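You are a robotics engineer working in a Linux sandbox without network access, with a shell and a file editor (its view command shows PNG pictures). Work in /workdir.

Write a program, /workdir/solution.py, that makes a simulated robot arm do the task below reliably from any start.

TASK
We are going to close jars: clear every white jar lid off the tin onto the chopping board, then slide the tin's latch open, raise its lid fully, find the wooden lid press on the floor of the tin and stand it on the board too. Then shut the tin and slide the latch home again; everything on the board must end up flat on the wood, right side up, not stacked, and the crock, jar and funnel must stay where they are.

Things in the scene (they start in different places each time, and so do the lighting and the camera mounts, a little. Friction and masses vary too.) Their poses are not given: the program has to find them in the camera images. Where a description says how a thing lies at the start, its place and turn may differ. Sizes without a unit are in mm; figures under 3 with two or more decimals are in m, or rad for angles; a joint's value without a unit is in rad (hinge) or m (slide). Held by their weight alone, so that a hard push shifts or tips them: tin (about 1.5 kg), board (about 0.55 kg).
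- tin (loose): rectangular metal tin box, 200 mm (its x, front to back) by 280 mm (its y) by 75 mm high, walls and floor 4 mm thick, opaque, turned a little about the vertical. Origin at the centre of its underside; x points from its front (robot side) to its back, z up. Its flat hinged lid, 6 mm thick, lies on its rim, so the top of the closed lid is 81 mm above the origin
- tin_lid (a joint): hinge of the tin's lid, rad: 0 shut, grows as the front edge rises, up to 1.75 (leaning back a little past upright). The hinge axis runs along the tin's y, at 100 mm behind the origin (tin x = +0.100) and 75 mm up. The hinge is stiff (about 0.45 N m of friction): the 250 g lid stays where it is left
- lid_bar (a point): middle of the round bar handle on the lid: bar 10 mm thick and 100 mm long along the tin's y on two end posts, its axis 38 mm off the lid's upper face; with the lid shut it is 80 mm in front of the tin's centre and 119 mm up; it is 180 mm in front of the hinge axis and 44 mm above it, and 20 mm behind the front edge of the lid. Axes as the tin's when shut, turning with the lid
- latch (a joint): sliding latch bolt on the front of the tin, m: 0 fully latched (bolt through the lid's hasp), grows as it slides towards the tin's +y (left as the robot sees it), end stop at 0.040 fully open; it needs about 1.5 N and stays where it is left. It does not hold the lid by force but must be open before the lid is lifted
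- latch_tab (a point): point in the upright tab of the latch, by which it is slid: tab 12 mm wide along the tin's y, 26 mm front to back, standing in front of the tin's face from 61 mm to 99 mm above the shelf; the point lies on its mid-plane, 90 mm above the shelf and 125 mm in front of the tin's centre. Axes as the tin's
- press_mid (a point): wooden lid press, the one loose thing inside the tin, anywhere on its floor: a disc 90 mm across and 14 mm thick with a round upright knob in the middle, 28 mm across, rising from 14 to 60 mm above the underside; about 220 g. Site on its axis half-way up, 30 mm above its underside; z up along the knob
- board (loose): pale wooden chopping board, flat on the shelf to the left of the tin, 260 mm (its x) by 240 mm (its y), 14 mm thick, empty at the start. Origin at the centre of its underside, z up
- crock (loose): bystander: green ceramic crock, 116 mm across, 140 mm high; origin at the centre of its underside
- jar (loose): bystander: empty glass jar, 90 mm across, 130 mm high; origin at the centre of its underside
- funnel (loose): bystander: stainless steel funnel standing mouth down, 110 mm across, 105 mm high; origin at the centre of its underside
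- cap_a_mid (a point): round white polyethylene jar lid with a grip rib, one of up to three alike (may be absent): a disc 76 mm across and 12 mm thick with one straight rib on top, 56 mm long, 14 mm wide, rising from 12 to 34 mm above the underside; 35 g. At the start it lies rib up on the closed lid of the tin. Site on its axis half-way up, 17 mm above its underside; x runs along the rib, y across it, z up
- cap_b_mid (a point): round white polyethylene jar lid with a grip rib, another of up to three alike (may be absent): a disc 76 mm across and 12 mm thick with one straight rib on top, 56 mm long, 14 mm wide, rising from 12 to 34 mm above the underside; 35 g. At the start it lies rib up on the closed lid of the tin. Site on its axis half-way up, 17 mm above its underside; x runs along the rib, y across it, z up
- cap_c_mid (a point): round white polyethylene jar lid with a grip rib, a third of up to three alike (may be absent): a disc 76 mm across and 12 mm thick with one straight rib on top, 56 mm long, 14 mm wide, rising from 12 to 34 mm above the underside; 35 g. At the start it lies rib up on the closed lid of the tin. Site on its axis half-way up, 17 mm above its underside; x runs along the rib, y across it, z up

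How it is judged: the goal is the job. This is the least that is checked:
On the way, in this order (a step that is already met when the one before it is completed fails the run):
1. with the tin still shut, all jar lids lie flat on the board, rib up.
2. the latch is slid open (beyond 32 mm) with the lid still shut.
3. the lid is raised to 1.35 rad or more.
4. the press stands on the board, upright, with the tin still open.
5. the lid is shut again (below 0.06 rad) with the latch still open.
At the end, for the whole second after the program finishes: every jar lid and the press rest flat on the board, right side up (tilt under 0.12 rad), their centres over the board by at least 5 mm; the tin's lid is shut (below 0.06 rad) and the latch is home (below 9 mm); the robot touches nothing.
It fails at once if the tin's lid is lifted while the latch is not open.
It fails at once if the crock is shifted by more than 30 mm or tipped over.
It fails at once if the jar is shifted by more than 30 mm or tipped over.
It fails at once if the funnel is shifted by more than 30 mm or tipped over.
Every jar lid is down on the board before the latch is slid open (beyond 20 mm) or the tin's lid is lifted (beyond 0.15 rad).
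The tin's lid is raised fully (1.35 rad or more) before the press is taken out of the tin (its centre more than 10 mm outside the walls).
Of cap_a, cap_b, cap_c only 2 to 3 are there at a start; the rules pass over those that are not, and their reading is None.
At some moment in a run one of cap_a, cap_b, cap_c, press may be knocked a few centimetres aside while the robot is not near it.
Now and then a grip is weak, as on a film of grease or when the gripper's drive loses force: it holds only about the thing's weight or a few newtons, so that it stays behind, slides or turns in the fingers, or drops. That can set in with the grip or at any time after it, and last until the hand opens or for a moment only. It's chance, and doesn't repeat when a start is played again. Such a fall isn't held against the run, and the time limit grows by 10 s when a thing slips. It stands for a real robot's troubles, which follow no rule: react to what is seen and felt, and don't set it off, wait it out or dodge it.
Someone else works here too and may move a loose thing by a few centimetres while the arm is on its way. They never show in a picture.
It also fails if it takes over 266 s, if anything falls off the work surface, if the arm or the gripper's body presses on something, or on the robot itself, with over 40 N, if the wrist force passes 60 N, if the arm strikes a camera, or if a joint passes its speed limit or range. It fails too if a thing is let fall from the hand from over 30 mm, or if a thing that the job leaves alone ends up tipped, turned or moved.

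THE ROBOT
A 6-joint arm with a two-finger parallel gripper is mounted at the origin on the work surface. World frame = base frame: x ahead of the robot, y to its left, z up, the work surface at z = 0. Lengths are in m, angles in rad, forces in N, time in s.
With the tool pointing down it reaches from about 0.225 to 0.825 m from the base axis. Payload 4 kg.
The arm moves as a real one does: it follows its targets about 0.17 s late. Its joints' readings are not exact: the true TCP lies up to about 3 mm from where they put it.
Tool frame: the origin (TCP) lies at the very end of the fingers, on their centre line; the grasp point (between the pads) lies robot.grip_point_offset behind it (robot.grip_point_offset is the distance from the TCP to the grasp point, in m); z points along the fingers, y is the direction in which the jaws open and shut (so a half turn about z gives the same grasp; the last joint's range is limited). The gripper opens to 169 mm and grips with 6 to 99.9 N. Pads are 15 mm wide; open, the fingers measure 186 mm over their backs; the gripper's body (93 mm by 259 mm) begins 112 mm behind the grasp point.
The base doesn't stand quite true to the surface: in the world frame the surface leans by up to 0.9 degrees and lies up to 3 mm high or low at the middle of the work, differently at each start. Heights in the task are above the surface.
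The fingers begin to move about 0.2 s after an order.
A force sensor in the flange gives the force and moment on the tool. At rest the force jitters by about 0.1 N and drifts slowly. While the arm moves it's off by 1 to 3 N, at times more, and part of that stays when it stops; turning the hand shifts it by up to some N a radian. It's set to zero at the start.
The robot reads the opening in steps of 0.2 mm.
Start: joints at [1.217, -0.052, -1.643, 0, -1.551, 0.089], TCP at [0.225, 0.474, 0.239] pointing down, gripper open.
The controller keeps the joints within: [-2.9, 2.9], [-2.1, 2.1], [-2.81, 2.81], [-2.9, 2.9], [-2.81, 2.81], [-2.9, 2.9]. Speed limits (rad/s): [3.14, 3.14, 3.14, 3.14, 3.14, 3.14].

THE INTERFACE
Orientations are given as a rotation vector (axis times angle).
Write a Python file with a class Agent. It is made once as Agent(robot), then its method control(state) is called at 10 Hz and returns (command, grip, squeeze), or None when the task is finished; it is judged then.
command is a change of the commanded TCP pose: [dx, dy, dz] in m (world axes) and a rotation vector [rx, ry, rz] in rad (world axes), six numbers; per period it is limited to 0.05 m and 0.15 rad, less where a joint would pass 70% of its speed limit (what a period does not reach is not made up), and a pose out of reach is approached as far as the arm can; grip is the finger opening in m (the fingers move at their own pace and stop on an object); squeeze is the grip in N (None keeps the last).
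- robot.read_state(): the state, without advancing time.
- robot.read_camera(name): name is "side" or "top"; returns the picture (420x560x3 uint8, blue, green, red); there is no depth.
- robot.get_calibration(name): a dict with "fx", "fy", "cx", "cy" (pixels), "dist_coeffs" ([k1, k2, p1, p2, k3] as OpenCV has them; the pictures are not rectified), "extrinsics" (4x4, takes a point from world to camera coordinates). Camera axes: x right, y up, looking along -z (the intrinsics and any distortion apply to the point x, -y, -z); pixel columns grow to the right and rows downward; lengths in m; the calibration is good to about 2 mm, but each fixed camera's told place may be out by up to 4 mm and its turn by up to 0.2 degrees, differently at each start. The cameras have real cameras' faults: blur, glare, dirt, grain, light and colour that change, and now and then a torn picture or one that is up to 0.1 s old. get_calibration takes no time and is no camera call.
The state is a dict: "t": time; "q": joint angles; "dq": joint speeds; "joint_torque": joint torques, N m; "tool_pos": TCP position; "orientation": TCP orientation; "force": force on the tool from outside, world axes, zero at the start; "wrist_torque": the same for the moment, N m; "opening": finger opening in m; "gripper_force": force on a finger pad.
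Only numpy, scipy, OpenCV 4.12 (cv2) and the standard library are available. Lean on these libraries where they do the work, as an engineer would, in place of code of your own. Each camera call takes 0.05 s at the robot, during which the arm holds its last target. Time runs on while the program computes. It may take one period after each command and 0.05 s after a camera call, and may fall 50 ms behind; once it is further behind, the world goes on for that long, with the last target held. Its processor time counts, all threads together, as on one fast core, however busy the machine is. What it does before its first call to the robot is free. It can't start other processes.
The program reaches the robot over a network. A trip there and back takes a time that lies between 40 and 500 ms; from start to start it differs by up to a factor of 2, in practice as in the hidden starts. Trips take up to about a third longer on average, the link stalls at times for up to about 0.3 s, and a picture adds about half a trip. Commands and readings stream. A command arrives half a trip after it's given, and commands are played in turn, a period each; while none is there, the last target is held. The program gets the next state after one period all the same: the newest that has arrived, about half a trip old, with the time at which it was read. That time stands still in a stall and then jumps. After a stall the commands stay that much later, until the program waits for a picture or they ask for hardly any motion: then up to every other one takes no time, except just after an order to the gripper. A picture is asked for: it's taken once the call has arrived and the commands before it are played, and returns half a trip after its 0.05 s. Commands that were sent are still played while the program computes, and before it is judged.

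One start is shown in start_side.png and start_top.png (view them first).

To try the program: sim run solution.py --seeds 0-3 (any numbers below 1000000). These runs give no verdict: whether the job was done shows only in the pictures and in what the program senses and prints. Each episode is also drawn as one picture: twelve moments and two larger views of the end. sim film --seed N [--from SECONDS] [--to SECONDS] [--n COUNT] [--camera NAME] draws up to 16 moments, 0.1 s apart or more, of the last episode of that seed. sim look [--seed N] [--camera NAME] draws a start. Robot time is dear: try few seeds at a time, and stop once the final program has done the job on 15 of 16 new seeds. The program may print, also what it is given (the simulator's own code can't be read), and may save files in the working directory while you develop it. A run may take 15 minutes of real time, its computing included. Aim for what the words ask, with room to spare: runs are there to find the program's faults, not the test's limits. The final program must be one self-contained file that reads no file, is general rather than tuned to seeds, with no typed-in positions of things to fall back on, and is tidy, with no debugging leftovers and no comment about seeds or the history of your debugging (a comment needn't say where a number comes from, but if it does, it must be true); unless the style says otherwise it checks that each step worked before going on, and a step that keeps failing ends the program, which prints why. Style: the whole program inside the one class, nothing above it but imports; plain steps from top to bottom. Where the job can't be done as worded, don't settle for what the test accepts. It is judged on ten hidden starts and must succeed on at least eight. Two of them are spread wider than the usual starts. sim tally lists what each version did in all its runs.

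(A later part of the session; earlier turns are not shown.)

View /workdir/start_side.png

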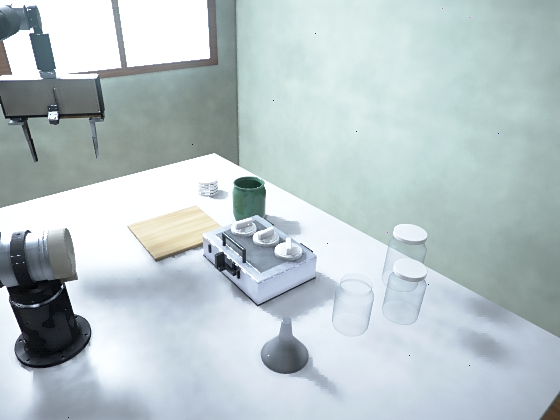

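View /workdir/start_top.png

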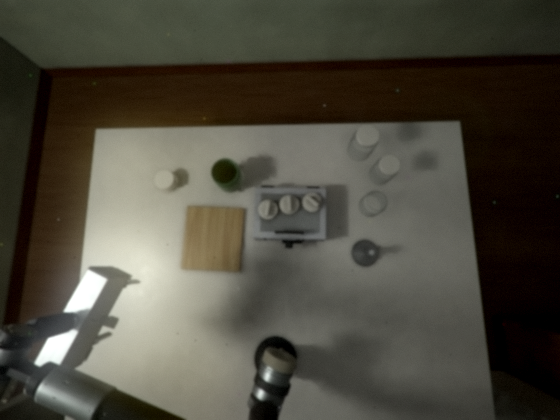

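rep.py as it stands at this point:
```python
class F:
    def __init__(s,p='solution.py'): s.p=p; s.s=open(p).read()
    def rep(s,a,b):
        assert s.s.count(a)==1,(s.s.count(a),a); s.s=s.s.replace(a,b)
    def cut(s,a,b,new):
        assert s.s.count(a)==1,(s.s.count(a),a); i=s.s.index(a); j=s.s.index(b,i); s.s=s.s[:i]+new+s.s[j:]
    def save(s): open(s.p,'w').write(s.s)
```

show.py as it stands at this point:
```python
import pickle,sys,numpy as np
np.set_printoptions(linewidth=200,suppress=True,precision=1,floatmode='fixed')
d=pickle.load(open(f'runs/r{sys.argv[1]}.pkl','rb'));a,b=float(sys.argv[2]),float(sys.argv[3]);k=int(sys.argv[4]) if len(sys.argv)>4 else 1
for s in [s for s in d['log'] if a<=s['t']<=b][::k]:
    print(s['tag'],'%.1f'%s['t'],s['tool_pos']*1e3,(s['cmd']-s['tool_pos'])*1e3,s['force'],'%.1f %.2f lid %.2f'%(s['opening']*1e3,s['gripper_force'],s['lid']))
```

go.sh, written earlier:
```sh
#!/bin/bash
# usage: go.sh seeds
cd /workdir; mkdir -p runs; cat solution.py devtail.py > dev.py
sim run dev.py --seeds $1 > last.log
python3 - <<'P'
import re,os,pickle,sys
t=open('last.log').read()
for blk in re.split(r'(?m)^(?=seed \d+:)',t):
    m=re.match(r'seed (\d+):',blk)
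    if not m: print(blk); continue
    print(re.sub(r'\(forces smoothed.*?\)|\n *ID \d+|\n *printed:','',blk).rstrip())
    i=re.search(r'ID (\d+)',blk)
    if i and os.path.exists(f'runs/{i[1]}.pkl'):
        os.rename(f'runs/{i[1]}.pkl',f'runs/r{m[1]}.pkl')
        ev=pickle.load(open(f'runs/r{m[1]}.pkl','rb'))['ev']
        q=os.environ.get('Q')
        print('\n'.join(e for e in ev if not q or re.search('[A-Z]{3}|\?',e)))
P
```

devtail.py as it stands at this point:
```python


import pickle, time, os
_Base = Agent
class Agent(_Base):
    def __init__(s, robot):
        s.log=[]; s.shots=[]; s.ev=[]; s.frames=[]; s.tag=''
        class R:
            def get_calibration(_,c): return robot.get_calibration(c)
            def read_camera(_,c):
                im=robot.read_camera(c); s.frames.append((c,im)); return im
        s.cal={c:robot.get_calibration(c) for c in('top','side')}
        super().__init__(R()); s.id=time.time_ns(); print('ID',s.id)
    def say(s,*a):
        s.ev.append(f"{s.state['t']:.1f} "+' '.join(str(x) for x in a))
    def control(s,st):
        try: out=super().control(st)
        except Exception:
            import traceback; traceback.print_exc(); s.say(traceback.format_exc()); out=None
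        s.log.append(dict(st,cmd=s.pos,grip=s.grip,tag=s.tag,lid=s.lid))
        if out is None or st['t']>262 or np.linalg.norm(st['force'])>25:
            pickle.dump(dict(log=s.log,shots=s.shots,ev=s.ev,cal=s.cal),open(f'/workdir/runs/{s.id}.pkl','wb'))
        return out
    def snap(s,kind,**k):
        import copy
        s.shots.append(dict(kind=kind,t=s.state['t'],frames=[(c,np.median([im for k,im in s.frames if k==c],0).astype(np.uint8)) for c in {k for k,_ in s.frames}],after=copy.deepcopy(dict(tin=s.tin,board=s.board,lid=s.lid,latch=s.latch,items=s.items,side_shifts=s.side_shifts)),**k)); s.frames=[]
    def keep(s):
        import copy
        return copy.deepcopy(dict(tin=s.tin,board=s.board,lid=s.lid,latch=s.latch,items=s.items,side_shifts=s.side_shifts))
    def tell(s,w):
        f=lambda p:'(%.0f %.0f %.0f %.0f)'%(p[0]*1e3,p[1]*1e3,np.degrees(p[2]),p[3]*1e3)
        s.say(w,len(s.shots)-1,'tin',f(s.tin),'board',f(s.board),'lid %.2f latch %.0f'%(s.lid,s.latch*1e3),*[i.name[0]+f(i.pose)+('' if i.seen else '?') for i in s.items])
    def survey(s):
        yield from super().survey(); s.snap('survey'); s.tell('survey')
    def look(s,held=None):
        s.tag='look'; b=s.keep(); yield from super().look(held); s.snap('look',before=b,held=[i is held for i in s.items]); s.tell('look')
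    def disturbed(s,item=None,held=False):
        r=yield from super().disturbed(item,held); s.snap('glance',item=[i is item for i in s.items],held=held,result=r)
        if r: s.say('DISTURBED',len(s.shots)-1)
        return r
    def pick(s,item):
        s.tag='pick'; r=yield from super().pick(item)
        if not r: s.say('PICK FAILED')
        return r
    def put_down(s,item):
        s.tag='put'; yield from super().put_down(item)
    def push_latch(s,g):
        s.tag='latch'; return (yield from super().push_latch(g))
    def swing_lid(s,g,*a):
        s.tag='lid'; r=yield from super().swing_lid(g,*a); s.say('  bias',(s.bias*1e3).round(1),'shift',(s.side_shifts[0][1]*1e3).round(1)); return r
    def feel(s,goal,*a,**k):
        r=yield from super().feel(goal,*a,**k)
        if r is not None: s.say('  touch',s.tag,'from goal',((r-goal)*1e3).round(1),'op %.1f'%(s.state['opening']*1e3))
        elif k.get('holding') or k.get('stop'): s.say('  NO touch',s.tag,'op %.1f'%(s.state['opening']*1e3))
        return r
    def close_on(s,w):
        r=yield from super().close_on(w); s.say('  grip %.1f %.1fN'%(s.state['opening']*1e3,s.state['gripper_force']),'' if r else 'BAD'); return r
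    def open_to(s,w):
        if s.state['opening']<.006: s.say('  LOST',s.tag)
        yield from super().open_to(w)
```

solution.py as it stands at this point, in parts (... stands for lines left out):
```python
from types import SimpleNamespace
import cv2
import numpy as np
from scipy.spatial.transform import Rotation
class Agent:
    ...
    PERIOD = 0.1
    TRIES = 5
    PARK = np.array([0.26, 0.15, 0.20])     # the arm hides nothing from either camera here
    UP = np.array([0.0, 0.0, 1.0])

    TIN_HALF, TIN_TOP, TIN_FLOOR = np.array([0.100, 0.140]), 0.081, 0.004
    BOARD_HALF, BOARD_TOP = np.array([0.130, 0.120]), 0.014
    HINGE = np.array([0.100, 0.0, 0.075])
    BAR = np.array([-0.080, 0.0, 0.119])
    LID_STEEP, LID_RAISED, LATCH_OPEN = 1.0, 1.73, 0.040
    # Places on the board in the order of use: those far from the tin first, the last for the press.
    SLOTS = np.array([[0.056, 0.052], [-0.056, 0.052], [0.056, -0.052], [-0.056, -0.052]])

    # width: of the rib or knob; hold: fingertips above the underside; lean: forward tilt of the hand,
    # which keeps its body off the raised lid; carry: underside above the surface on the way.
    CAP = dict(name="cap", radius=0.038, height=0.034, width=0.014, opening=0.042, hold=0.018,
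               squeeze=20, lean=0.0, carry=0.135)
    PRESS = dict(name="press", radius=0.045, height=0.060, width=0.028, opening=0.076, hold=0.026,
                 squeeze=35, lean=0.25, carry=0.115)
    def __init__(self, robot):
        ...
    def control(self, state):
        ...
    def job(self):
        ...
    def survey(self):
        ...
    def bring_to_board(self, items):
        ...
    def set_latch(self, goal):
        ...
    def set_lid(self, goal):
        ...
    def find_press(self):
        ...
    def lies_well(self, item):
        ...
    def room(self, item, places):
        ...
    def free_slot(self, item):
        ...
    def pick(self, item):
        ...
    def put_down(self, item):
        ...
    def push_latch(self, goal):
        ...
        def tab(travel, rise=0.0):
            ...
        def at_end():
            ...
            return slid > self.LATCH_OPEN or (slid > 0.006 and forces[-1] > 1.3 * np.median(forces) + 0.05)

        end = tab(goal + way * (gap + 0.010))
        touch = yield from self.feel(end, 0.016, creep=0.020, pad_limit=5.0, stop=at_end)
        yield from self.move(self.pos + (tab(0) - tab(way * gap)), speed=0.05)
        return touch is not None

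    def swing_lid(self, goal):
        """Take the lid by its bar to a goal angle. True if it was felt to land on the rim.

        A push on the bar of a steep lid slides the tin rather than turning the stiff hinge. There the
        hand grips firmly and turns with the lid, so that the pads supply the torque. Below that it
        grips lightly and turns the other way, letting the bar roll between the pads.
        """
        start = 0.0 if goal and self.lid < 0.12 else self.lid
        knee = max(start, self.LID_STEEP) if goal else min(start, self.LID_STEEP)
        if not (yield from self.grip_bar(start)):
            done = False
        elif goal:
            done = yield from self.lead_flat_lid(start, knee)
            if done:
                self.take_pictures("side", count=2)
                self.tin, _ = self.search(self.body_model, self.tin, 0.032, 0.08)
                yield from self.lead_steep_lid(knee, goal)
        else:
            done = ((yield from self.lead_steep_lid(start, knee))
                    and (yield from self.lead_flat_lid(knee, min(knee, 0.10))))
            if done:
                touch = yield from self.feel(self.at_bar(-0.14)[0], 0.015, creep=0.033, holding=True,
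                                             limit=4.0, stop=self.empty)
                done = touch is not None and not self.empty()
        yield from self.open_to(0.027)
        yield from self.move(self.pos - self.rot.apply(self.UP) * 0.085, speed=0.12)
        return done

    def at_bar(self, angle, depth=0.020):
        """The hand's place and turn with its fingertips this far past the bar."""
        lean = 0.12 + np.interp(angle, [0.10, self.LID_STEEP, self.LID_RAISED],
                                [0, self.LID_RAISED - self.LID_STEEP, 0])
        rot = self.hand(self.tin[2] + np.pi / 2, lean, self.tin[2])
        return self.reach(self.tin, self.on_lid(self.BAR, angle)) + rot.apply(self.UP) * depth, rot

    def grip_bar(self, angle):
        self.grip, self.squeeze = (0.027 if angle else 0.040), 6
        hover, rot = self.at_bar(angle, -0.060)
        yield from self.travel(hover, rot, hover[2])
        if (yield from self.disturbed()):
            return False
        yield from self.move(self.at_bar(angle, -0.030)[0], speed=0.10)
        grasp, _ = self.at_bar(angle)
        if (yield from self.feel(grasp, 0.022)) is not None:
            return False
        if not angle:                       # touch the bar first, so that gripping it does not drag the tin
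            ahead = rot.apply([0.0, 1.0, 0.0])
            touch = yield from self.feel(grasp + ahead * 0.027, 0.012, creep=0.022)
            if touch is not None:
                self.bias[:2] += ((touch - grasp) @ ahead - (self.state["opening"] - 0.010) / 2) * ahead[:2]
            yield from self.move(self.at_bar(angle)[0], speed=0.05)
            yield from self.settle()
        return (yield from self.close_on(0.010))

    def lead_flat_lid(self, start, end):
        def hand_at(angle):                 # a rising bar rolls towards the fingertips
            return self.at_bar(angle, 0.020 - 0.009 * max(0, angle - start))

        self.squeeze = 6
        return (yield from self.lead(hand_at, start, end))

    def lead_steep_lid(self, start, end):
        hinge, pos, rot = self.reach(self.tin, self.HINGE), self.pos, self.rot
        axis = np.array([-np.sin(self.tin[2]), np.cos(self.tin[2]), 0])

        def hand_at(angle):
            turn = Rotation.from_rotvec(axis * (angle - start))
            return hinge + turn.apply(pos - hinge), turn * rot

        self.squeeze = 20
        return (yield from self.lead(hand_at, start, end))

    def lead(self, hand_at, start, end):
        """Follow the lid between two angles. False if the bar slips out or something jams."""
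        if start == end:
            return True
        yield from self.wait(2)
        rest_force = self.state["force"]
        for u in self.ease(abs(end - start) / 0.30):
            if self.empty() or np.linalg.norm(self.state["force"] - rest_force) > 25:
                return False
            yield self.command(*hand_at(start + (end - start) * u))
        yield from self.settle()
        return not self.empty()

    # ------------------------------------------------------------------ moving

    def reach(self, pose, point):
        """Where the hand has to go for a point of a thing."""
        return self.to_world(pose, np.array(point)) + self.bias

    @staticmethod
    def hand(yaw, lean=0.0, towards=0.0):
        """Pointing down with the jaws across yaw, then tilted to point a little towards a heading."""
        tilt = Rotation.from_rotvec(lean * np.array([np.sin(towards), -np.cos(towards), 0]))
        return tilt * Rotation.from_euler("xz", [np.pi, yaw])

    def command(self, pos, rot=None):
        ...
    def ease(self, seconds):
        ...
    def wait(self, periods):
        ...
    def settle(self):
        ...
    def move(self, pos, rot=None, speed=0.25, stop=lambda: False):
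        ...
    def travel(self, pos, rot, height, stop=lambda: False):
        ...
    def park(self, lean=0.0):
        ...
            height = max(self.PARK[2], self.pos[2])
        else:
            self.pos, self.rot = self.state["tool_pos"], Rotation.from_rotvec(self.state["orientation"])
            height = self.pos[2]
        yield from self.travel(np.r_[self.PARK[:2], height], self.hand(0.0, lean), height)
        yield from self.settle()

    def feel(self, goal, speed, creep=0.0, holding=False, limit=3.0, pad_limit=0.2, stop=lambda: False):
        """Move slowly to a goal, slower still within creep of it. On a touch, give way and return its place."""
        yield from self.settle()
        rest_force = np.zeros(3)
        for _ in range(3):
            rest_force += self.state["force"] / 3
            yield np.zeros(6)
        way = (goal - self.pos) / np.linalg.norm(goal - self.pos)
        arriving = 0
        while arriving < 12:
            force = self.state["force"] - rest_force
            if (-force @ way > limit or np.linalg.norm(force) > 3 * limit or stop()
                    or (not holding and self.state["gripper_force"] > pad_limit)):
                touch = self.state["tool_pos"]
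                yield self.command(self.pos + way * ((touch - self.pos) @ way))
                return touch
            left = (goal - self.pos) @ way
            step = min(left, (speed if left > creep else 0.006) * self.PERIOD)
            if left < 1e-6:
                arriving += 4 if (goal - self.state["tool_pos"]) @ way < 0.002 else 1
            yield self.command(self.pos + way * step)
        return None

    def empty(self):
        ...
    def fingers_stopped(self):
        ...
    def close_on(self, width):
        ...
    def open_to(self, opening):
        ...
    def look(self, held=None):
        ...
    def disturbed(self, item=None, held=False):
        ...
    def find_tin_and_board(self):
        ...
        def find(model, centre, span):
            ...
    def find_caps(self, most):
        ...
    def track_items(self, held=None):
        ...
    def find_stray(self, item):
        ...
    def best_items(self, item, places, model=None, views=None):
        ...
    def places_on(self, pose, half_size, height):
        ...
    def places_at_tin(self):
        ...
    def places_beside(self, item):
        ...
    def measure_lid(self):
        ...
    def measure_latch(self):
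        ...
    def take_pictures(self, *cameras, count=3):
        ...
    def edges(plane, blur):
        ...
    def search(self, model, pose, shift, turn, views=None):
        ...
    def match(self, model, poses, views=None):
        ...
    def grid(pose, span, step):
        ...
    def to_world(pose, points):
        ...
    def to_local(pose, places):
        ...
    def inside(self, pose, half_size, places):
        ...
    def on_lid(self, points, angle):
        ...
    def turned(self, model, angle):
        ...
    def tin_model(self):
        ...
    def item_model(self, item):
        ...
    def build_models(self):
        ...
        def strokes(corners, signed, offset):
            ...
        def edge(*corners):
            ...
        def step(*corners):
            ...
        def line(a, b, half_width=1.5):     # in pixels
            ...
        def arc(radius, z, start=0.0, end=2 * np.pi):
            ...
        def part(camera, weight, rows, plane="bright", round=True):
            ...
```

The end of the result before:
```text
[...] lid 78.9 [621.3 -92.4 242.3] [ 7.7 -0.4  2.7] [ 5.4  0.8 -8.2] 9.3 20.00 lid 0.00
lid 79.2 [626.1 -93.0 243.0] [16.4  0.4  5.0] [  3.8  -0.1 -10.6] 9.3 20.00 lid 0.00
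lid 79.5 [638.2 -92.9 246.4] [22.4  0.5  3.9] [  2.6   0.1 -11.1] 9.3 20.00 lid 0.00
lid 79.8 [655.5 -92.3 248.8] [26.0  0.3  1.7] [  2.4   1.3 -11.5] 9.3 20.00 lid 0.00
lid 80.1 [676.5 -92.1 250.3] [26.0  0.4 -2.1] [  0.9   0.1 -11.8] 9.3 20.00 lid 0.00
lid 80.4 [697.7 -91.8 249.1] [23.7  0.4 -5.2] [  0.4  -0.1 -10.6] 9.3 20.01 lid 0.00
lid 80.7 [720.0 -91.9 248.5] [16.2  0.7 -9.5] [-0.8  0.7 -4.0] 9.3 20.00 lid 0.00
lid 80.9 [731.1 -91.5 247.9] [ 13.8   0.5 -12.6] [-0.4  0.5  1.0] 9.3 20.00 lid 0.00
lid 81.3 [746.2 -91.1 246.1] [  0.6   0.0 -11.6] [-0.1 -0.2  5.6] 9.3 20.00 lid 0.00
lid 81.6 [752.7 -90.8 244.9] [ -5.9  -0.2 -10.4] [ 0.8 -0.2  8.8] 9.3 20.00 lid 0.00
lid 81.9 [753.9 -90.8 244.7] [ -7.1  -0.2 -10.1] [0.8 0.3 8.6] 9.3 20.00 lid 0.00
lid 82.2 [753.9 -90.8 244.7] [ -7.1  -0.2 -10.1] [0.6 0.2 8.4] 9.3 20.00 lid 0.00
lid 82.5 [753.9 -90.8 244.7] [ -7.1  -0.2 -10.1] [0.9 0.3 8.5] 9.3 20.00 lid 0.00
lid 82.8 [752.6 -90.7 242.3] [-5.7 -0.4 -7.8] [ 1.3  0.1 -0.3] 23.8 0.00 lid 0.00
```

```bash
cd /workdir; python3 - <<'E'
from rep import F
f=F()
f.cut("""            done = yield from self.lead_flat_lid(start, knee)""","""        else:
            done = ((yield from self.lead_steep""","""            done = (yield from self.lead_flat_lid(start, knee)) and (yield from self.lead_steep_lid(knee, goal))
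""")
f.rep("0.020 - 0.009 * max","0.020 - 0.006 * max")
f.cut("    def lead_steep_lid","    # ------------------------------------------------------------------ moving",'''    def lead_steep_lid(self, start, end):
        """Turn about the hinge in short legs, and give up if the tin is seen to slide instead."""
        self.squeeze = 80
        stops = np.linspace(start, end, int(np.ceil(abs(end - start) / 0.25)) + 1)
        for first, last in zip(stops, stops[1:]):
            self.take_pictures("side", count=2)
            before, (self.tin, _) = self.tin, self.search(self.body_model, self.tin, 0.048, 0.08)
            if first != start and np.linalg.norm(self.tin[:2] - before[:2]) > 0.015:
                return False
            hinge, pos, rot = self.reach(self.tin, self.HINGE), self.pos, self.rot
            axis = np.array([-np.sin(self.tin[2]), np.cos(self.tin[2]), 0])

            def hand_at(angle):
                turn = Rotation.from_rotvec(axis * (angle - first))
                return hinge + turn.apply(pos - hinge), turn * rot

            if not (yield from self.lead(hand_at, first, last)):
                return False
        return True

    def lead(self, hand_at, start, end):
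        """Follow the lid between two angles. False if the bar slips out or something jams."""
        yield from self.wait(1)
        rest_force = self.state["force"]
        for u in self.ease(abs(end - start) / 0.30) if start != end else []:
            if self.empty() or np.linalg.norm(self.state["force"] - rest_force) > 25:
                return False
            yield self.command(*hand_at(start + (end - start) * u))
        return True

''')
f.rep("""        yield from self.open_to(0.027)
""","""        yield from self.settle()
        yield from self.open_to(0.027)
""")
f.save()
d=F('devtail.py'); d.s+='''    def lead(s,h,a,b):
        fr=s.frames; s.frames=[]; s.say('  lead %.2f>%.2f tin'%(a,b),(s.tin[:3]*1e3).round(),'F',s.state['force'].round(1)); r=yield from super().lead(h,a,b)
        if not r: s.say('LEAD FAILED')
        return r
'''; d.save()
E
cat > lidtail.py <<'E'

_Dev = Agent
class Agent(_Dev):
    def job(s):
        yield from s.survey()
        s.items=[]
        yield from s.set_latch(s.LATCH_OPEN)
        yield from s.set_lid(s.LID_RAISED)
        yield from s.set_lid(0.0)
E
X=lidtail.py ./go.sh 34-34;X=lidtail.py ./go.sh 36-36
```

```text

seed 34: ran (92.92 s, 2.1 s of it while the program computed)
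  peaks : {'wrist_N': 12.82, 'joint_speed': 0.52}
    Done.
seed 34 drawn, picture: /workdir/pics/film_52_34.png
1 run
2.0 survey 0 tin (577 -95 2 0) board (526 241 4 0) lid 0.00 latch 2 c(575 -64 70 81) c(612 -172 -21 81)
15.6   touch latch from goal [ 2.2 -7.1  0.2] op 44.0
20.9 look 2 tin (577 -94 2 0) board (526 241 3 0) lid 0.00 latch 39
30.4   touch lid from goal [-15.2   0.4  -2.4] op 40.0
32.1   grip 9.8 6.0N 
32.1   lead 0.00>1.00 tin [577. -94.  30.] F [ 2.7 -0.5 -0.6]
35.8   lead 1.00>1.24 tin [582. -92.  20.] F [ 3.1 -0.5 -4.3]
37.5   lead 1.24>1.49 tin [586. -92.  20.] F [ 0.9  0.4 -9.3]
39.2   lead 1.49>1.73 tin [598. -92.  20.] F [  1.1  -0.  -11.3]
43.1   bias [-3.3 -0.1  0. ] shift [-3.5  0.5]
47.9 look 4 tin (604 -94 1 0) board (527 241 4 0) lid 1.58 latch 39
56.1   grip 9.8 6.0N 
56.1   lead 1.58>1.58 tin [604. -94.  25.] F [ 3.7 -0.1  3.1]
56.2   lead 1.58>1.73 tin [605. -94.  15.] F [ 3.8 -0.2  2.6]
59.9   bias [-3.3 -0.1  0. ] shift [-3.5  0.5]
64.7 look 6 tin (604 -94 1 0) board (527 241 4 0) lid 1.70 latch 38
72.9   grip 9.8 6.0N 
72.9   lead 1.70>1.47 tin [604. -92.  20.] F [4.  0.4 5.7]
74.4   lead 1.47>1.23 tin [599. -92.  25.] F [ 5.6 -0.6  3.6]
76.0   lead 1.23>1.00 tin [599. -92.  20.] F [ 5.  -0.3  6.1]
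77.6   lead 1.00>0.10 tin [599. -92.  20.] F [ 4.3 -0.4  6.5]
84.7   touch lid from goal [ 4.2  0.2 19.8] op 9.5
86.6   bias [-3.3 -0.1  0. ] shift [-3.5  0.5]
91.5 look 8 tin (598 -92 1 0) board (527 241 4 0) lid 0.00 latch 38

seed 36: ran (75.68 s, 1.86 s of it while the program computed)
  peaks : {'wrist_N': 12.86, 'joint_speed': 0.52}; upsets: ['cap_c knocked at 46.0 s']
    Done.
seed 36 drawn, picture: /workdir/pics/film_53_36.png
1 run
2.1 survey 0 tin (544 -116 -2 0) board (495 234 3 0) lid 0.00 latch 1 c(562 -172 -38 81) c(545 -69 -43 81)
16.7   touch latch from goal [ 2.4 -5.1  1.3] op 44.0
21.8 look 2 tin (544 -115 -2 0) board (495 234 3 0) lid 0.00 latch 39
31.5   touch lid from goal [-13.4   0.7  -1.9] op 40.0
33.0   grip 9.5 6.0N 
33.0   lead 0.00>1.00 tin [ 544. -115.  -35.] F [ 2.7 -0.1 -1.2]
36.7   lead 1.00>1.24 tin [ 542. -118.  -35.] F [ 1.5  1.7 -5.9]
38.3   lead 1.24>1.49 tin [ 546. -118.  -45.] F [ 0.9 -0.3 -7.6]
39.9   lead 1.49>1.73 tin [ 556. -119.  -35.] F [ 0.   1.6 -9.9]
43.6   bias [-1.6  0.1  0. ] shift [ 4. 12.]
47.9 look 4 tin (556 -118 -2 0) board (496 234 3 0) lid 1.68 latch 42
55.6   grip 9.5 6.0N 
55.6   lead 1.68>1.45 tin [ 556. -118.  -35.] F [-0.2  0.7  1.2]
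57.1   lead 1.45>1.23 tin [ 556. -118.  -35.] F [ 3.4 -0.4  0.2]
58.5   lead 1.23>1.00 tin [ 549. -117.  -35.] F [ 3.1  0.3 -5.4]
60.0   lead 1.00>0.10 tin [ 549. -117.  -35.] F [ 3.7 -0.4 -3.6]
67.7   touch lid from goal [ 3.9 -0.5 16. ] op 8.9
69.6   bias [-1.6  0.1  0. ] shift [ 4. 12.]
74.3 look 6 tin (547 -116 -3 0) board (495 234 3 0) lid 0.00 latch 39
```

```bash
cd /workdir; python3 - <<'E'
import pickle,numpy as np
from scipy.spatial.transform import Rotation as R
np.set_printoptions(linewidth=200,suppress=True,precision=2,floatmode='fixed')
for seed,a,b in((34,31.3,43),(36,55.3,61)):
  d=pickle.load(open(f'runs/r{seed}.pkl','rb'))
  for s in [s for s in d['log'] if a<=s['t']<=b][::3]:
    z=R.from_rotvec(s['orientation']).apply([0,0,1])
    print('%.1f'%s['t'],(s['tool_pos']*1e3)[::2],((s['cmd']-s['tool_pos'])*1e3)[::2],'lean %.2f'%np.arctan2(z[0],-z[2]),s['force'][::2],'Ty %.2f'%s['wrist_torque'][1],'%.1f %.1f'%(s['opening']*1e3,s['gripper_force']))
E
```

```text
31.4 [496.45  98.82] [-0.33  0.33] lean 0.12 [1.07 0.12] Ty 0.22 40.0 0.0
31.7 [495.81  98.61] [0.31 0.54] lean 0.12 [ 1.48 -0.19] Ty 0.21 34.4 0.0
32.0 [496.49  98.68] [-0.37  0.46] lean 0.12 [ 2.89 -1.12] Ty -0.17 9.8 6.0
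32.3 [496.47  98.69] [0.04 2.11] lean 0.12 [ 3.67 -1.17] Ty -0.40 9.8 6.0
32.6 [495.65  98.68] [ 2.99 10.17] lean 0.12 [ 4.05 -0.73] Ty -0.67 9.8 6.0
32.9 [494.46 103.31] [ 8.95 18.95] lean 0.11 [ 2.83 -5.49] Ty -0.14 9.8 6.0
33.2 [499.01 115.81] [12.97 23.71] lean 0.12 [ 0.16 -5.15] Ty 0.60 9.8 6.0
33.5 [509.03 134.35] [14.78 24.43] lean 0.19 [-0.88 -4.33] Ty 1.06 9.8 6.0
33.8 [519.02 151.94] [19.63 26.35] lean 0.28 [-1.42 -4.46] Ty 1.47 9.8 6.0
34.1 [532.34 170.28] [23.39 26.16] lean 0.37 [-0.98 -3.33] Ty 1.57 9.8 6.0
34.4 [549.20 189.39] [24.64 22.60] lean 0.48 [ 0.54 -3.52] Ty 1.70 9.8 6.0
34.7 [567.50 206.26] [23.88 17.98] lean 0.58 [ 0.15 -2.19] Ty 1.85 9.8 6.0
35.0 [585.29 219.55] [21.33 13.42] lean 0.67 [ 0.49 -2.23] Ty 1.99 9.8 6.0
35.3 [601.27 229.22] [16.60  9.18] lean 0.75 [ 2.21 -2.25] Ty 2.15 9.8 6.0
35.6 [613.48 235.35] [10.07  5.49] lean 0.80 [ 2.26 -3.89] Ty 2.35 9.8 6.0
36.4 [623.25 239.59] [1.65 1.71] lean 0.85 [ 3.91 -7.79] Ty 2.89 9.8 6.0
36.7 [623.74 239.70] [12.49  4.85] lean 0.85 [ 2.29 -6.13] Ty 2.76 8.2 80.0
36.8 [627.24 240.77] [25.62  7.10] lean 0.82 [ 2.37 -7.63] Ty 2.91 8.2 80.0
37.3 [644.77 244.98] [19.80  4.24] lean 0.72 [ 2.18 -8.80] Ty 2.93 8.2 80.0
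38.1 [664.91 248.38] [1.64 1.01] lean 0.61 [  2.02 -11.39] Ty 2.72 8.2 80.0
38.4 [665.71 248.73] [12.63  1.32] lean 0.60 [  1.65 -11.35] Ty 2.73 8.2 80.0
38.7 [674.70 249.48] [20.62  0.12] lean 0.55 [  1.03 -11.18] Ty 2.57 8.2 80.0
39.0 [691.75 250.02] [15.31 -1.71] lean 0.46 [  1.38 -10.86] Ty 1.95 8.2 80.0
39.7 [707.90 248.03] [1.11 0.06] lean 0.36 [  1.59 -11.45] Ty 1.23 8.2 80.0
40.0 [707.95 247.97] [12.70 -1.24] lean 0.36 [  2.23 -11.02] Ty 1.13 8.2 80.0
40.3 [713.66 246.89] [23.50 -3.48] lean 0.33 [  0.48 -12.91] Ty 1.26 8.2 80.0
40.6 [729.31 245.00] [19.11 -4.84] lean 0.24 [  0.44 -10.57] Ty 0.76 8.2 80.0
40.9 [744.96 241.98] [ 4.39 -2.12] lean 0.16 [-0.47 -9.63] Ty 0.38 8.2 80.0
41.2 [749.79 240.63] [-0.43 -0.78] lean 0.13 [ 0.02 -6.69] Ty -0.00 8.2 80.0
41.5 [749.76 240.59] [-0.40 -0.74] lean 0.12 [ 1.28 -4.31] Ty -0.36 8.2 80.0
41.8 [748.93 240.76] [ 0.42 -0.91] lean 0.12 [1.15 0.37] Ty 0.22 22.9 0.0
42.1 [748.96 240.36] [0.11 1.86] lean 0.12 [0.82 0.38] Ty 0.22 27.1 0.0
42.4 [748.96 240.14] [-3.18 29.42] lean 0.12 [ 1.02 -0.11] Ty 0.21 27.1 0.0
42.7 [746.99 251.40] [-5.60 54.61] lean 0.12 [ 0.83 -1.65] Ty 0.20 27.1 0.0
55.3 [721.22 228.42] [0.39 1.00] lean 0.17 [2.46 0.94] Ty 0.60 11.3 1.7
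55.6 [721.01 228.19] [0.60 1.23] lean 0.17 [-0.22  1.23] Ty 0.52 9.5 6.0
56.3 [721.17 228.01] [-7.20  4.51] lean 0.17 [0.09 5.17] Ty 0.33 8.0 80.0
56.6 [716.96 229.82] [-18.66   7.78] lean 0.21 [4.46 0.88] Ty -0.28 8.0 80.0
56.9 [700.94 234.72] [-14.69   5.66] lean 0.30 [4.31 0.98] Ty -0.07 8.0 80.0
57.5 [684.47 238.24] [-0.31  2.53] lean 0.39 [ 3.74 -2.39] Ty 0.55 8.0 80.0
57.9 [683.48 238.44] [-11.57   4.07] lean 0.40 [ 4.16 -4.34] Ty 0.77 8.0 80.0
58.1 [673.84 240.74] [-18.37   2.68] lean 0.46 [ 3.67 -4.13] Ty 0.96 8.0 80.0
58.5 [657.70 242.07] [-10.47   1.20] lean 0.55 [ 3.88 -4.91] Ty 1.32 8.0 80.0
59.1 [646.68 241.82] [-3.41  1.41] lean 0.62 [ 3.27 -5.08] Ty 1.90 8.0 80.0
59.4 [643.86 242.29] [-15.65  -0.06] lean 0.64 [ 3.32 -4.13] Ty 1.83 8.0 80.0
59.7 [630.47 241.83] [-17.17  -1.95] lean 0.72 [ 4.04 -3.81] Ty 1.94 8.0 80.0
60.0 [615.10 239.61] [-5.67 -0.56] lean 0.81 [ 3.67 -3.59] Ty 2.24 8.0 80.0
60.3 [608.81 238.93] [-10.99  -3.45] lean 0.85 [ 5.91 -2.38] Ty 1.61 9.5 6.0
60.6 [600.27 238.05] [-12.97  -7.20] lean 0.84 [2.87 5.99] Ty 0.30 9.8 6.0
60.9 [590.50 234.88] [-18.52 -11.93] lean 0.81 [1.49 9.76] Ty -0.23 9.8 6.0
```

```bash
cd /workdir; python3 - <<'E'
import pickle,numpy as np
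np.set_printoptions(linewidth=220,suppress=True,precision=1,floatmode='fixed')
for seed in(32,33,35,4):
  L=pickle.load(open(f'runs/r{seed}.pkl','rb'))['log']
  idx=[i for i in range(1,len(L)) if L[i]['tag']=='lid' and L[i]['grip']==0 and L[i-1]['grip']>0]
  for i0 in idx:
    f0=np.mean([s['force'] for s in L[i0-3:i0+2]],0); j=i0
    while L[j]['grip']==0: j+=1
    lid=np.array([s['lid'] for s in L[i0:j]]); F=np.array([s['force']-f0 for s in L[i0+4:j+4]])
    A=np.arange(.1,1.71,.15); k=[abs(lid-a).argmin() for a in A]
    print(seed,'open ' if lid[0]<.5 else 'close','Fz',np.array([F[q-1:q+2,2].mean() for q in k]),'Fx',np.array([F[q-1:q+2,0].mean() for q in k]),'after',L[j+8]['force']-f0)
print(A.round(2).tolist())
E
```

```text
32 open  Fz [-4.0 -3.2 -2.8 -2.5 -4.0 -4.6 -4.0  5.8  8.2  7.7  6.1] Fx [-1.5 -3.7 -4.0 -3.5 -3.0 -2.6 -2.2 -4.5 -3.8 -2.5 -0.9] after [-0.5  0.2  0.4]
32 close Fz [ 2.4  4.2  5.8  8.1 11.0 10.5  9.3  7.2  2.9 -4.2 -4.9] Fx [-2.7 -4.2 -4.3 -4.5 -4.6 -2.1  0.8  1.9  3.4  2.7  2.2] after [-0.0  0.2 -0.0]
33 open  Fz [ -4.8  -4.2  -7.0  -7.7  -9.0 -11.3 -11.8  -6.4   2.5   4.9   5.1] Fx [-0.7 -2.2  1.0  1.4  1.1  0.4 -0.6 -2.6 -3.4 -2.6 -0.8] after [-0.2 -0.0  0.1]
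33 close Fz [ 2.5  3.8  5.3  6.3 10.5 12.3 11.3  9.9  6.7  0.2 -4.0] Fx [-1.7 -3.2 -3.5 -3.6 -5.1 -4.6 -1.6  1.3  2.8  3.5  2.5] after [ 0.0  0.1 -0.1]
35 open  Fz [ -4.8  -3.6  -4.0  -5.7  -9.0 -10.2 -11.5  -2.9   5.2   5.6   5.0] Fx [-1.7 -3.2 -2.2 -0.5  1.3  0.8  0.4 -3.4 -3.6 -2.5 -1.5] after [-0.6  0.2  0.0]
35 close Fz [ 2.5  3.9  4.9  5.2  5.9  6.5  6.1  6.8  3.3 -2.6 -4.1] Fx [-3.1 -4.1 -3.7 -2.5 -2.1 -1.1  0.9  2.4  2.9  2.7  1.9] after [ 0.2 -0.1 -0.2]
4 open  Fz [-3.8 -3.7 -3.2 -2.9 -3.0 -2.4 -1.7  0.2  5.5 10.8 13.1] Fx [-3.0 -3.5 -4.2 -4.6 -3.9 -4.0 -4.4 -4.7 -5.2 -3.3 -1.7] after [-0.2 -0.2  0.1]
4 close Fz [1.0 0.6 0.7 0.9 1.3 2.3 2.4 3.1 4.7 5.6 nan] Fx [1.2 2.7 2.7 2.5 2.7 3.0 2.7 3.0 3.2 4.4 nan] after [0.2 0.4 0.0]
[0.1, 0.25, 0.4, 0.55, 0.7, 0.85, 1.0, 1.15, 1.3, 1.45, 1.6]
<stdin>:11: RuntimeWarning: Mean of empty slice.
numpy/_core/_methods.py:144: RuntimeWarning: invalid value encountered in scalar divide
  ret = ret.dtype.type(ret / rcount)
```

```bash
cd /workdir; python3 - <<'E'
from rep import F
f=F()
f.rep("LID_STEEP, LID_RAISED, LATCH_OPEN = 1.0, 1.73, 0.040","LID_RAISED, LATCH_OPEN = 1.73, 0.040")
f.cut("    def swing_lid","    # ------------------------------------------------------------------ moving",'''    def swing_lid(self, goal):
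        """Grip the bar lightly, so that it can turn between the pads, and lead it along its arc.
        True if the lid was felt to land on the rim."""
        start = 0.0 if goal and self.lid < 0.12 else self.lid
        landed = False
        if (yield from self.straddle_bar(start)):
            rest_force = yield from self.weigh()
            if (yield from self.close_on(0.010)):
                if goal:
                    yield from self.raise_lid(start, rest_force)
                else:
                    landed = yield from self.lower_lid(start, rest_force)
            yield from self.settle()
            yield from self.open_to(0.027)
        yield from self.move(self.pos - self.rot.apply(self.UP) * 0.085, speed=0.12)
        return landed

    def straddle_bar(self, angle):
        rot = self.hand(self.tin[2] + np.pi / 2, 0.12, self.tin[2])     # the lean eases the reach
        down, ahead = rot.apply(self.UP), rot.apply([0.0, 1.0, 0.0])
        self.grip, self.squeeze = (0.027 if angle else 0.040), 6
        hover = self.bar_at(angle) - down * 0.060
        yield from self.travel(hover, rot, hover[2])
        if (yield from self.disturbed()):
            return False
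        yield from self.move(self.bar_at(angle) - down * 0.030, speed=0.10)
        grasp = self.bar_at(angle) + down * 0.020
        if (yield from self.feel(grasp, 0.022)) is not None:
            return False
        if not angle:                       # touch the bar first, so that gripping it does not drag the tin
            touch = yield from self.feel(grasp + ahead * 0.027, 0.012, creep=0.022)
            if touch is not None:
                self.bias[:2] += ((touch - grasp) @ ahead - (self.state["opening"] - 0.010) / 2) * ahead[:2]
            yield from self.move(self.bar_at(angle) + down * 0.020, speed=0.05)
        return True

    def raise_lid(self, angle, rest_force):
        """A level push on the bar would slide the tin rather than turn the stiff hinge. So pull the bar
        upwards until it is nearly over the hinge and bear down on it from there, and look between the
        legs whether the tin has slid all the same, leaving the lid behind."""
        def path(angle):
            return self.bar_at(angle) + self.UP * np.interp(angle, [0, 0.1, 1.05, 1.35], [0, 0.002, 0.006, 0])

        for _ in range(4):
            end = self.LID_RAISED if angle > 1.25 else max(1.0, angle + 0.38)
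            offset = self.pos - path(angle)
            for now in angle + (end - angle) * self.ease((end - angle) / (0.25 if angle < 0.9 else 0.20)):
                force = self.state["force"] - rest_force
                if self.empty() or np.linalg.norm(force) > 25:
                    return
                wanted = np.interp(now, [1.10, 1.35], [-6.5, 6.5])
                miss = force[2] - np.clip(force[2], wanted - 1.5, wanted + 1.5)
                if now > 0.45:
                    offset[2] += np.clip(0.002 * miss, -0.008, 0.008) * self.PERIOD
                yield self.command(path(now) + offset)
            if end == self.LID_RAISED:
                return
            self.take_pictures("side", count=2)
            before, (self.tin, _) = self.tin, self.search(self.body_model, self.tin, 0.072, 0.08)
            slid = self.to_local(before, self.tin)[0]
            if slid > 0.040:
                return
            angle = end - slid / (self.on_lid(self.BAR, end) - self.HINGE)[2]
            yield np.zeros(6)

    def lower_lid(self, angle, rest_force):
        end = min(angle, 0.10)
        for now in angle + (end - angle) * self.ease((angle - end) / 0.30):
            if self.empty() or np.linalg.norm(self.state["force"] - rest_force) > 25:
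                return False
            yield self.command(self.bar_at(now) + self.rot.apply(self.UP) * 0.020)
        beyond = self.pos + self.bar_at(-0.14) - self.bar_at(end)
        touch = yield from self.feel(beyond, 0.015, creep=0.033, holding=True, limit=4.0, stop=self.empty)
        return touch is not None and not self.empty()

    def bar_at(self, angle):
        return self.reach(self.tin, self.on_lid(self.BAR, angle))

''')
f.cut("""        yield from self.settle()
        rest_force = np.zeros(3)""","        way = (goal","""        rest_force = yield from self.weigh()
""")
f.rep("    def feel(self",'''    def weigh(self):
        """The wrist force at rest; the sensor drifts, so every touch is measured from a fresh one."""
        yield from self.settle()
        forces = [self.state["force"]]
        for _ in range(2):
            yield np.zeros(6)
            forces.append(self.state["force"])
        return np.mean(forces, axis=0)

    def feel(self''')
f.save()
d=F('devtail.py'); d.s=d.s[:d.s.index("    def lead(s")]+'''    def search(s,m,p,sh,*a):
        r=super().search(m,p,sh,*a)
        if sh==.072: s.frames=[]; s.say('  leg tin',((r[0]-p)[:3]*1e3).round(),'F',s.state['force'].round(1))
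        return r
'''; d.save()
E
X=lidtail.py ./go.sh 34-34
cat > lidtail2.py <<'E'

_Dev = Agent
class Agent(_Dev):
    """stress: the arc is led 9 mm too low from 0.5 rad on, as after a slip"""
    def job(s):
        yield from s.survey()
        s.items=[]; s.low=0
        yield from s.set_latch(s.LATCH_OPEN)
        yield from s.set_lid(s.LID_RAISED)
    def raise_lid(s,a,f):
        s.low=.009; yield from super().raise_lid(a,f); s.low=0
    def bar_at(s,a):
        return super().bar_at(a)-s.UP*s.low*np.interp(a,[.5,.7],[0,1])
E
X=lidtail2.py ./go.sh 36-36; python3 show.py 36 33 46 4
```

```text

seed 34: ran (75.03 s, 1.78 s of it while the program computed)
  peaks : {'wrist_N': 13.24, 'joint_speed': 0.52}
    Done.
seed 34 drawn, picture: /workdir/pics/film_54_34.png
1 run
2.0 survey 0 tin (577 -95 2 0) board (526 241 4 0) lid 0.00 latch 2 c(575 -64 70 81) c(612 -172 -21 81)
15.2   touch latch from goal [ 2.2 -7.8  0.2] op 44.0
20.9 look 2 tin (577 -94 2 0) board (526 241 3 0) lid 0.00 latch 39
30.1   touch lid from goal [-15.1   0.1  -2.3] op 40.0
32.0   grip 9.8 6.0N 
36.3   leg tin [  0.   2. -10.] F [-2.3  0.1 -3.4]
39.2   leg tin [ 1.  0. -5.] F [-1.7  1.8  9.2]
43.8   bias [-3.2 -0.1  0. ] shift [-3.5  0.5]
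48.5 look 4 tin (579 -92 1 0) board (527 241 4 0) lid 1.70 latch 37
56.7   grip 9.8 6.0N 
66.8   touch lid from goal [ 3.1  0.2 14.9] op 8.9
68.7   bias [-3.2 -0.1  0. ] shift [-3.5  0.5]
73.6 look 6 tin (576 -92 1 0) board (526 241 3 0) lid 0.00 latch 38

seed 36: ran (67.11 s, 1.91 s of it while the program computed)
  peaks : {'wrist_N': 10.93, 'joint_speed': 0.52}; upsets: ['cap_c knocked at 46.0 s']
    Done.
seed 36 drawn, picture: /workdir/pics/film_55_36.png
1 run
2.1 survey 0 tin (544 -116 -2 0) board (495 234 3 0) lid 0.00 latch 1 c(562 -172 -38 81) c(545 -69 -43 81)
16.3   touch latch from goal [ 2.3 -5.8  1.3] op 44.0
21.5 look 2 tin (544 -116 -2 0) board (495 234 3 0) lid 0.00 latch 40
31.0   touch lid from goal [-13.4   0.7  -1.9] op 40.0
32.7   grip 9.5 6.0N 
37.0   leg tin [ 5. -1. -5.] F [ 0.   0.2 -6.5]
39.7   leg tin [45. -4.  0.] F [-3.2  0.9  9. ]
42.8   bias [-1.5  0.   0. ] shift [ 4. 12.]
47.0 look 4 tin (595 -119 -1 0) board (495 234 3 0) lid 1.11 latch 41
54.8   grip 9.8 6.0N 
57.0   leg tin [ 9. -1. -5.] F [-1.5  1.   7.9]
61.1   bias [-1.5  0.   0. ] shift [ 4. 12.]
65.7 look 6 tin (604 -120 -1 0) board (496 234 3 0) lid 1.75 latch 41
lid 33.1 [ 465.2 -113.2   99.0] [ 1.5 -0.0  7.6] [ 2.6  0.3 -0.5] 9.5 6.00 lid 0.00
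lid 33.5 [ 464.6 -112.6  106.2] [ 6.5 -0.7 15.0] [-0.7  0.8 -4.4] 9.5 5.99 lid 0.00
lid 33.9 [ 471.0 -113.3  122.1] [ 7.7 -0.3 17.6] [-1.1  1.7 -4.0] 9.5 6.00 lid 0.00
lid 34.3 [ 479.1 -113.4  140.3] [11.3 -0.4 20.2] [-1.6  1.6 -3.5] 9.8 6.00 lid 0.00
lid 34.7 [ 491.2 -113.8  160.9] [14.7 -0.6 20.6] [-0.2  0.8 -4.2] 9.8 6.00 lid 0.00
lid 35.1 [ 507.2 -114.2  181.6] [16.9 -0.7 13.4] [ 1.6  0.6 -5.3] 9.8 6.00 lid 0.00
lid 35.5 [ 524.8 -115.0  195.3] [18.5 -0.5 12.8] [-2.4  0.3 -3.2] 9.8 6.00 lid 0.00
lid 35.9 [ 544.1 -115.5  208.5] [17.1 -0.6 12.2] [-0.7  1.2 -3.2] 9.8 6.00 lid 0.00
lid 36.3 [ 562.0 -115.9  220.2] [13.4 -0.6  7.6] [ 0.1  0.5 -6.0] 9.8 6.00 lid 0.00
lid 36.7 [ 575.5 -116.2  227.2] [ 8.1 -0.4  3.8] [ 0.9  0.8 -6.8] 9.8 6.00 lid 0.00
lid 37.5 [ 584.7 -116.5  231.2] [ 0.4 -0.2  0.3] [-0.1  1.5 -6.5] 9.8 6.00 lid 0.00
lid 37.9 [ 585.9 -116.5  231.7] [ 7.5 -0.5  2.9] [-0.7  1.3 -6.5] 9.8 6.00 lid 0.00
lid 38.3 [ 595.1 -116.8  235.1] [14.1 -0.8  2.8] [-0.8  0.5 -5.7] 9.8 6.00 lid 0.00
lid 38.7 [ 611.5 -117.8  238.7] [16.4 -0.4  0.3] [-2.6  1.3 -1.3] 9.8 6.00 lid 0.00
lid 39.1 [ 629.8 -118.6  238.6] [14.5 -0.2 -1.9] [-2.1  0.7 -0.9] 9.8 6.00 lid 0.00
lid 39.5 [ 645.6 -118.9  238.3] [ 7.6 -0.2 -3.5] [-2.9  1.1  7.1] 9.8 6.00 lid 0.00
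lid 40.3 [ 654.3 -119.4  238.1] [-0.8  0.3 -3.3] [-3.9  1.2  9.4] 9.8 6.00 lid 0.00
lid 40.7 [ 654.4 -119.4  238.1] [-0.8  0.3 -3.3] [-4.1  1.3  9.6] 9.8 6.00 lid 0.00
lid 41.1 [ 654.4 -119.4  238.1] [-0.8  0.3 -3.3] [-4.1  1.1  9.4] 9.8 6.00 lid 0.00
lid 41.5 [ 654.9 -119.3  236.8] [-1.3  0.2 -1.9] [1.0 0.6 0.3] 23.3 0.00 lid 0.00
lid 41.9 [ 654.1 -119.2  235.0] [-1.6  0.1  8.7] [1.6 0.5 0.1] 27.1 0.00 lid 0.00
lid 42.3 [ 651.3 -118.6  245.1] [-4.4 -0.3 44.5] [ 2.2  0.4 -0.7] 27.1 0.00 lid 0.00
lid 42.7 [ 646.9 -118.4  293.9] [-3.5 -0.4 25.3] [ 0.8  0.5 -0.7] 27.1 0.00 lid 0.00
look 43.1 [ 642.2 -118.0  318.9] [-32.2  22.6   0.4] [ 1.5 -0.7  0.6] 27.1 0.00 lid 0.00
look 43.5 [602.8 -89.3 321.0] [-74.6  51.3  -1.7] [ 1.9 -1.6 -0.0] 27.1 0.00 lid 0.00
look 43.9 [518.6 -29.1 321.8] [-93.0  63.0  -2.5] [1.2 0.6 0.7] 27.1 0.00 lid 0.00
look 44.3 [416.4  43.2 321.9] [-86.4  57.7  -2.7] [-1.7 -0.5 -1.4] 27.1 0.00 lid 0.00
look 44.7 [323.8 107.8 321.8] [-54.9  35.9  -2.5] [-2.4  1.1 -0.4] 27.1 0.00 lid 0.00
look 45.1 [268.4 145.5 321.6] [-8.4  4.5 -2.3] [-3.8  1.2 -0.2] 27.1 0.00 lid 0.00
```

```bash
cd /workdir; python3 - <<'E'
from rep import F
f=F()
f.cut("    def raise_lid","    def lower_lid",'''    def raise_lid(self, angle, rest_force):
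        """A level push on the bar would slide the tin rather than turn the stiff hinge. So pull the bar
        upwards until it is nearly over the hinge and bear down on it from there, and look between the
        legs whether the tin has slid all the same, leaving the lid behind."""
        def path(angle):                    # the bar rolls down the pads as it rises
            return self.bar_at(angle) + self.UP * np.interp(angle, [0, 0.1, 1.05], [0, 0.002, 0.006])

        def regulate(wanted):
            force = (self.state["force"] - rest_force)[2]
            miss = force - np.clip(force, wanted - 1.5, wanted + 1.5)
            return self.UP * np.clip(0.002 * miss, -0.008, 0.008) * self.PERIOD

        for end, wanted in ((1.05, -6.5), (1.22, -6.5), (1.42, 6.5), (self.LID_RAISED, 6.5)):
            if end <= angle:
                continue
            for _ in range(20 if angle > 0.45 else 0):
                if self.empty() or not regulate(wanted).any():
                    break
                yield self.command(self.pos + regulate(wanted))
            offset = self.pos - path(angle)
            for now in angle + (end - angle) * self.ease((end - angle) / 0.25):
                if self.empty() or np.linalg.norm(self.state["force"] - rest_force) > 25:
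                    return
                if now > 0.45:
                    offset += regulate(wanted)
                yield self.command(path(now) + offset)
            if end < self.LID_RAISED:
                self.take_pictures("side", count=2)
                before, (self.tin, _) = self.tin, self.search(self.body_model, self.tin, 0.072, 0.08)
                slid = self.to_local(before, self.tin)[0]
                if slid > 0.028:
                    return
                angle = end - slid / (self.on_lid(self.BAR, end) - self.HINGE)[2]
                yield np.zeros(6)

''')
f.save()
E
X=lidtail2.py ./go.sh 36-36; python3 show.py 36 36 46 4; X=lidtail2.py ./go.sh 3-3
```

```text

seed 36: ran (51.04 s, 1.5 s of it while the program computed)
  peaks : {'wrist_N': 12.02, 'joint_speed': 0.51}; upsets: ['cap_c knocked at 46.0 s']
    Done.
seed 36 drawn, picture: /workdir/pics/film_56_36.png
1 run
2.1 survey 0 tin (544 -116 -2 0) board (495 234 3 0) lid 0.00 latch 1 c(562 -172 -38 81) c(545 -69 -43 81)
16.4   touch latch from goal [ 2.4 -4.6  1.3] op 44.0
21.4 look 2 tin (544 -115 -2 0) board (495 234 3 0) lid 0.00 latch 39
31.1   touch lid from goal [-12.9   0.4  -2. ] op 40.0
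32.8   grip 9.5 6.0N 
37.3   leg tin [ 6. -1.  0.] F [ 0.4  0.4 -7.5]
38.9   leg tin [ 4. -2.  5.] F [-0.9  1.2 -4.7]
41.2   leg tin [ 3. -1. -5.] F [-1.2  0.7  4.6]
45.2   bias [-1.  0.  0.] shift [ 4. 12.]
49.7 look 4 tin (555 -118 -1 0) board (496 234 3 0) lid 1.73 latch 43
lid 36.1 [ 548.2 -115.5  211.1] [18.0 -0.3 12.2] [-1.2  0.9 -3.7] 9.8 6.00 lid 0.00
lid 36.5 [ 566.8 -116.0  222.6] [14.7 -0.3  8.0] [-0.2 -0.1 -5.8] 9.8 6.00 lid 0.00
lid 36.9 [ 581.7 -116.5  229.8] [ 9.4 -0.2  4.2] [ 0.6  0.4 -7.4] 9.8 6.00 lid 0.00
lid 37.3 [ 591.1 -116.8  233.6] [2.4 0.0 1.2] [ 0.4  0.4 -7.5] 9.8 6.00 lid 0.00
lid 38.1 [ 594.4 -116.9  234.7] [ 9.9 -0.2  3.3] [-0.4  1.4 -7.5] 9.8 6.00 lid 0.00
lid 38.5 [ 606.7 -117.3  238.5] [16.3 -0.5  3.4] [-1.3  1.2 -6.7] 9.8 6.00 lid 0.00
lid 38.9 [ 624.6 -118.0  242.1] [5.2 0.0 0.9] [-0.9  1.2 -4.7] 9.8 6.00 lid 0.00
lid 39.7 [ 630.0 -118.4  242.3] [-0.2  0.4 -2.4] [ 0.6 -0.1 -8.5] 9.8 6.00 lid 0.00
lid 40.1 [ 631.4 -118.4  242.0] [-0.7  0.4 -4.4] [-3.3  1.5  6.7] 9.8 6.00 lid 0.00
lid 40.5 [ 633.7 -118.5  242.2] [13.8 -0.1 -1.5] [-4.1  1.4  9.9] 9.8 6.00 lid 0.00
lid 40.9 [ 651.6 -119.0  243.3] [15.6 -0.1 -2.8] [-2.1  1.2  5.6] 9.8 6.00 lid 0.00
lid 41.6 [ 672.2 -119.7  242.3] [-0.7  0.4 -2.3] [-2.0  1.0  5.2] 9.8 6.00 lid 0.00
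lid 42.0 [ 674.1 -119.7  242.1] [10.6 -0.0 -3.8] [-1.6  1.2  4.3] 9.8 6.00 lid 0.00
lid 42.4 [ 688.5 -120.2  239.9] [17.7 -0.3 -6.1] [-1.5  1.1  4.6] 9.8 6.00 lid 0.00
lid 42.8 [ 709.5 -120.8  234.6] [14.6 -0.3 -6.7] [0.3 0.6 5.4] 9.8 6.00 lid 0.00
lid 43.2 [ 726.2 -121.3  228.4] [ 3.1  0.0 -2.6] [0.7 1.0 5.3] 9.8 6.00 lid 0.00
lid 43.6 [ 730.5 -121.5  226.5] [-1.1  0.2 -0.7] [0.1 1.8 5.4] 9.8 6.00 lid 0.00
lid 44.0 [ 729.9 -121.6  225.1] [-0.5  0.3  0.7] [0.8 1.0 0.6] 26.9 0.00 lid 0.00
lid 44.4 [ 729.5 -121.5  225.0] [-2.4  0.3 19.0] [1.4 1.2 0.5] 27.1 0.00 lid 0.00
lid 44.8 [ 726.7 -121.2  247.3] [-5.3  0.2 44.6] [ 0.6  1.5 -1.1] 27.1 0.00 lid 0.00
look 45.2 [ 721.6 -120.7  295.2] [-4.7  1.1 15.0] [0.7 0.1 1.0] 27.1 0.00 lid 0.00
look 45.6 [ 713.1 -118.5  311.3] [-45.5  27.9  -1.1] [ 2.0  0.9 -0.1] 27.1 0.00 lid 0.00

seed 3: ran (49.73 s, 1.33 s of it while the program computed)
  peaks : {'wrist_N': 13.19, 'joint_speed': 0.56}; upsets: ['board was moved 25 mm at 4.4 s', 'press knocked at 33.5 s']
    Done.
seed 3 drawn, picture: /workdir/pics/film_57_3.png
1 run
2.1 survey 0 tin (534 -168 0 0) board (460 184 -3 0) lid 0.00 latch -0 c(562 -252 77 81) c(526 -102 -27 81)
15.5   touch latch from goal [ 1.8 -7.2  1.4] op 44.0
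20.7 look 2 tin (534 -166 1 0) board (448 206 -3 0) lid 0.00 latch 39
29.8   touch lid from goal [-15.7   0.1  -2.5] op 40.0
31.5   grip 9.8 6.0N 
36.0   leg tin [10.  1. -5.] F [-2.2  0.3 -6.3]
38.1   leg tin [0. 0. 0.] F [-2.8  0.4 -6.9]
40.1   leg tin [0. 1. 0.] F [-3.9  2.2  4.7]
44.0   bias [-3.9 -0.1  0. ] shift [-4.5  0.5]
48.4 look 4 tin (544 -166 1 0) board (448 206 -3 0) lid 1.72 latch 38
```

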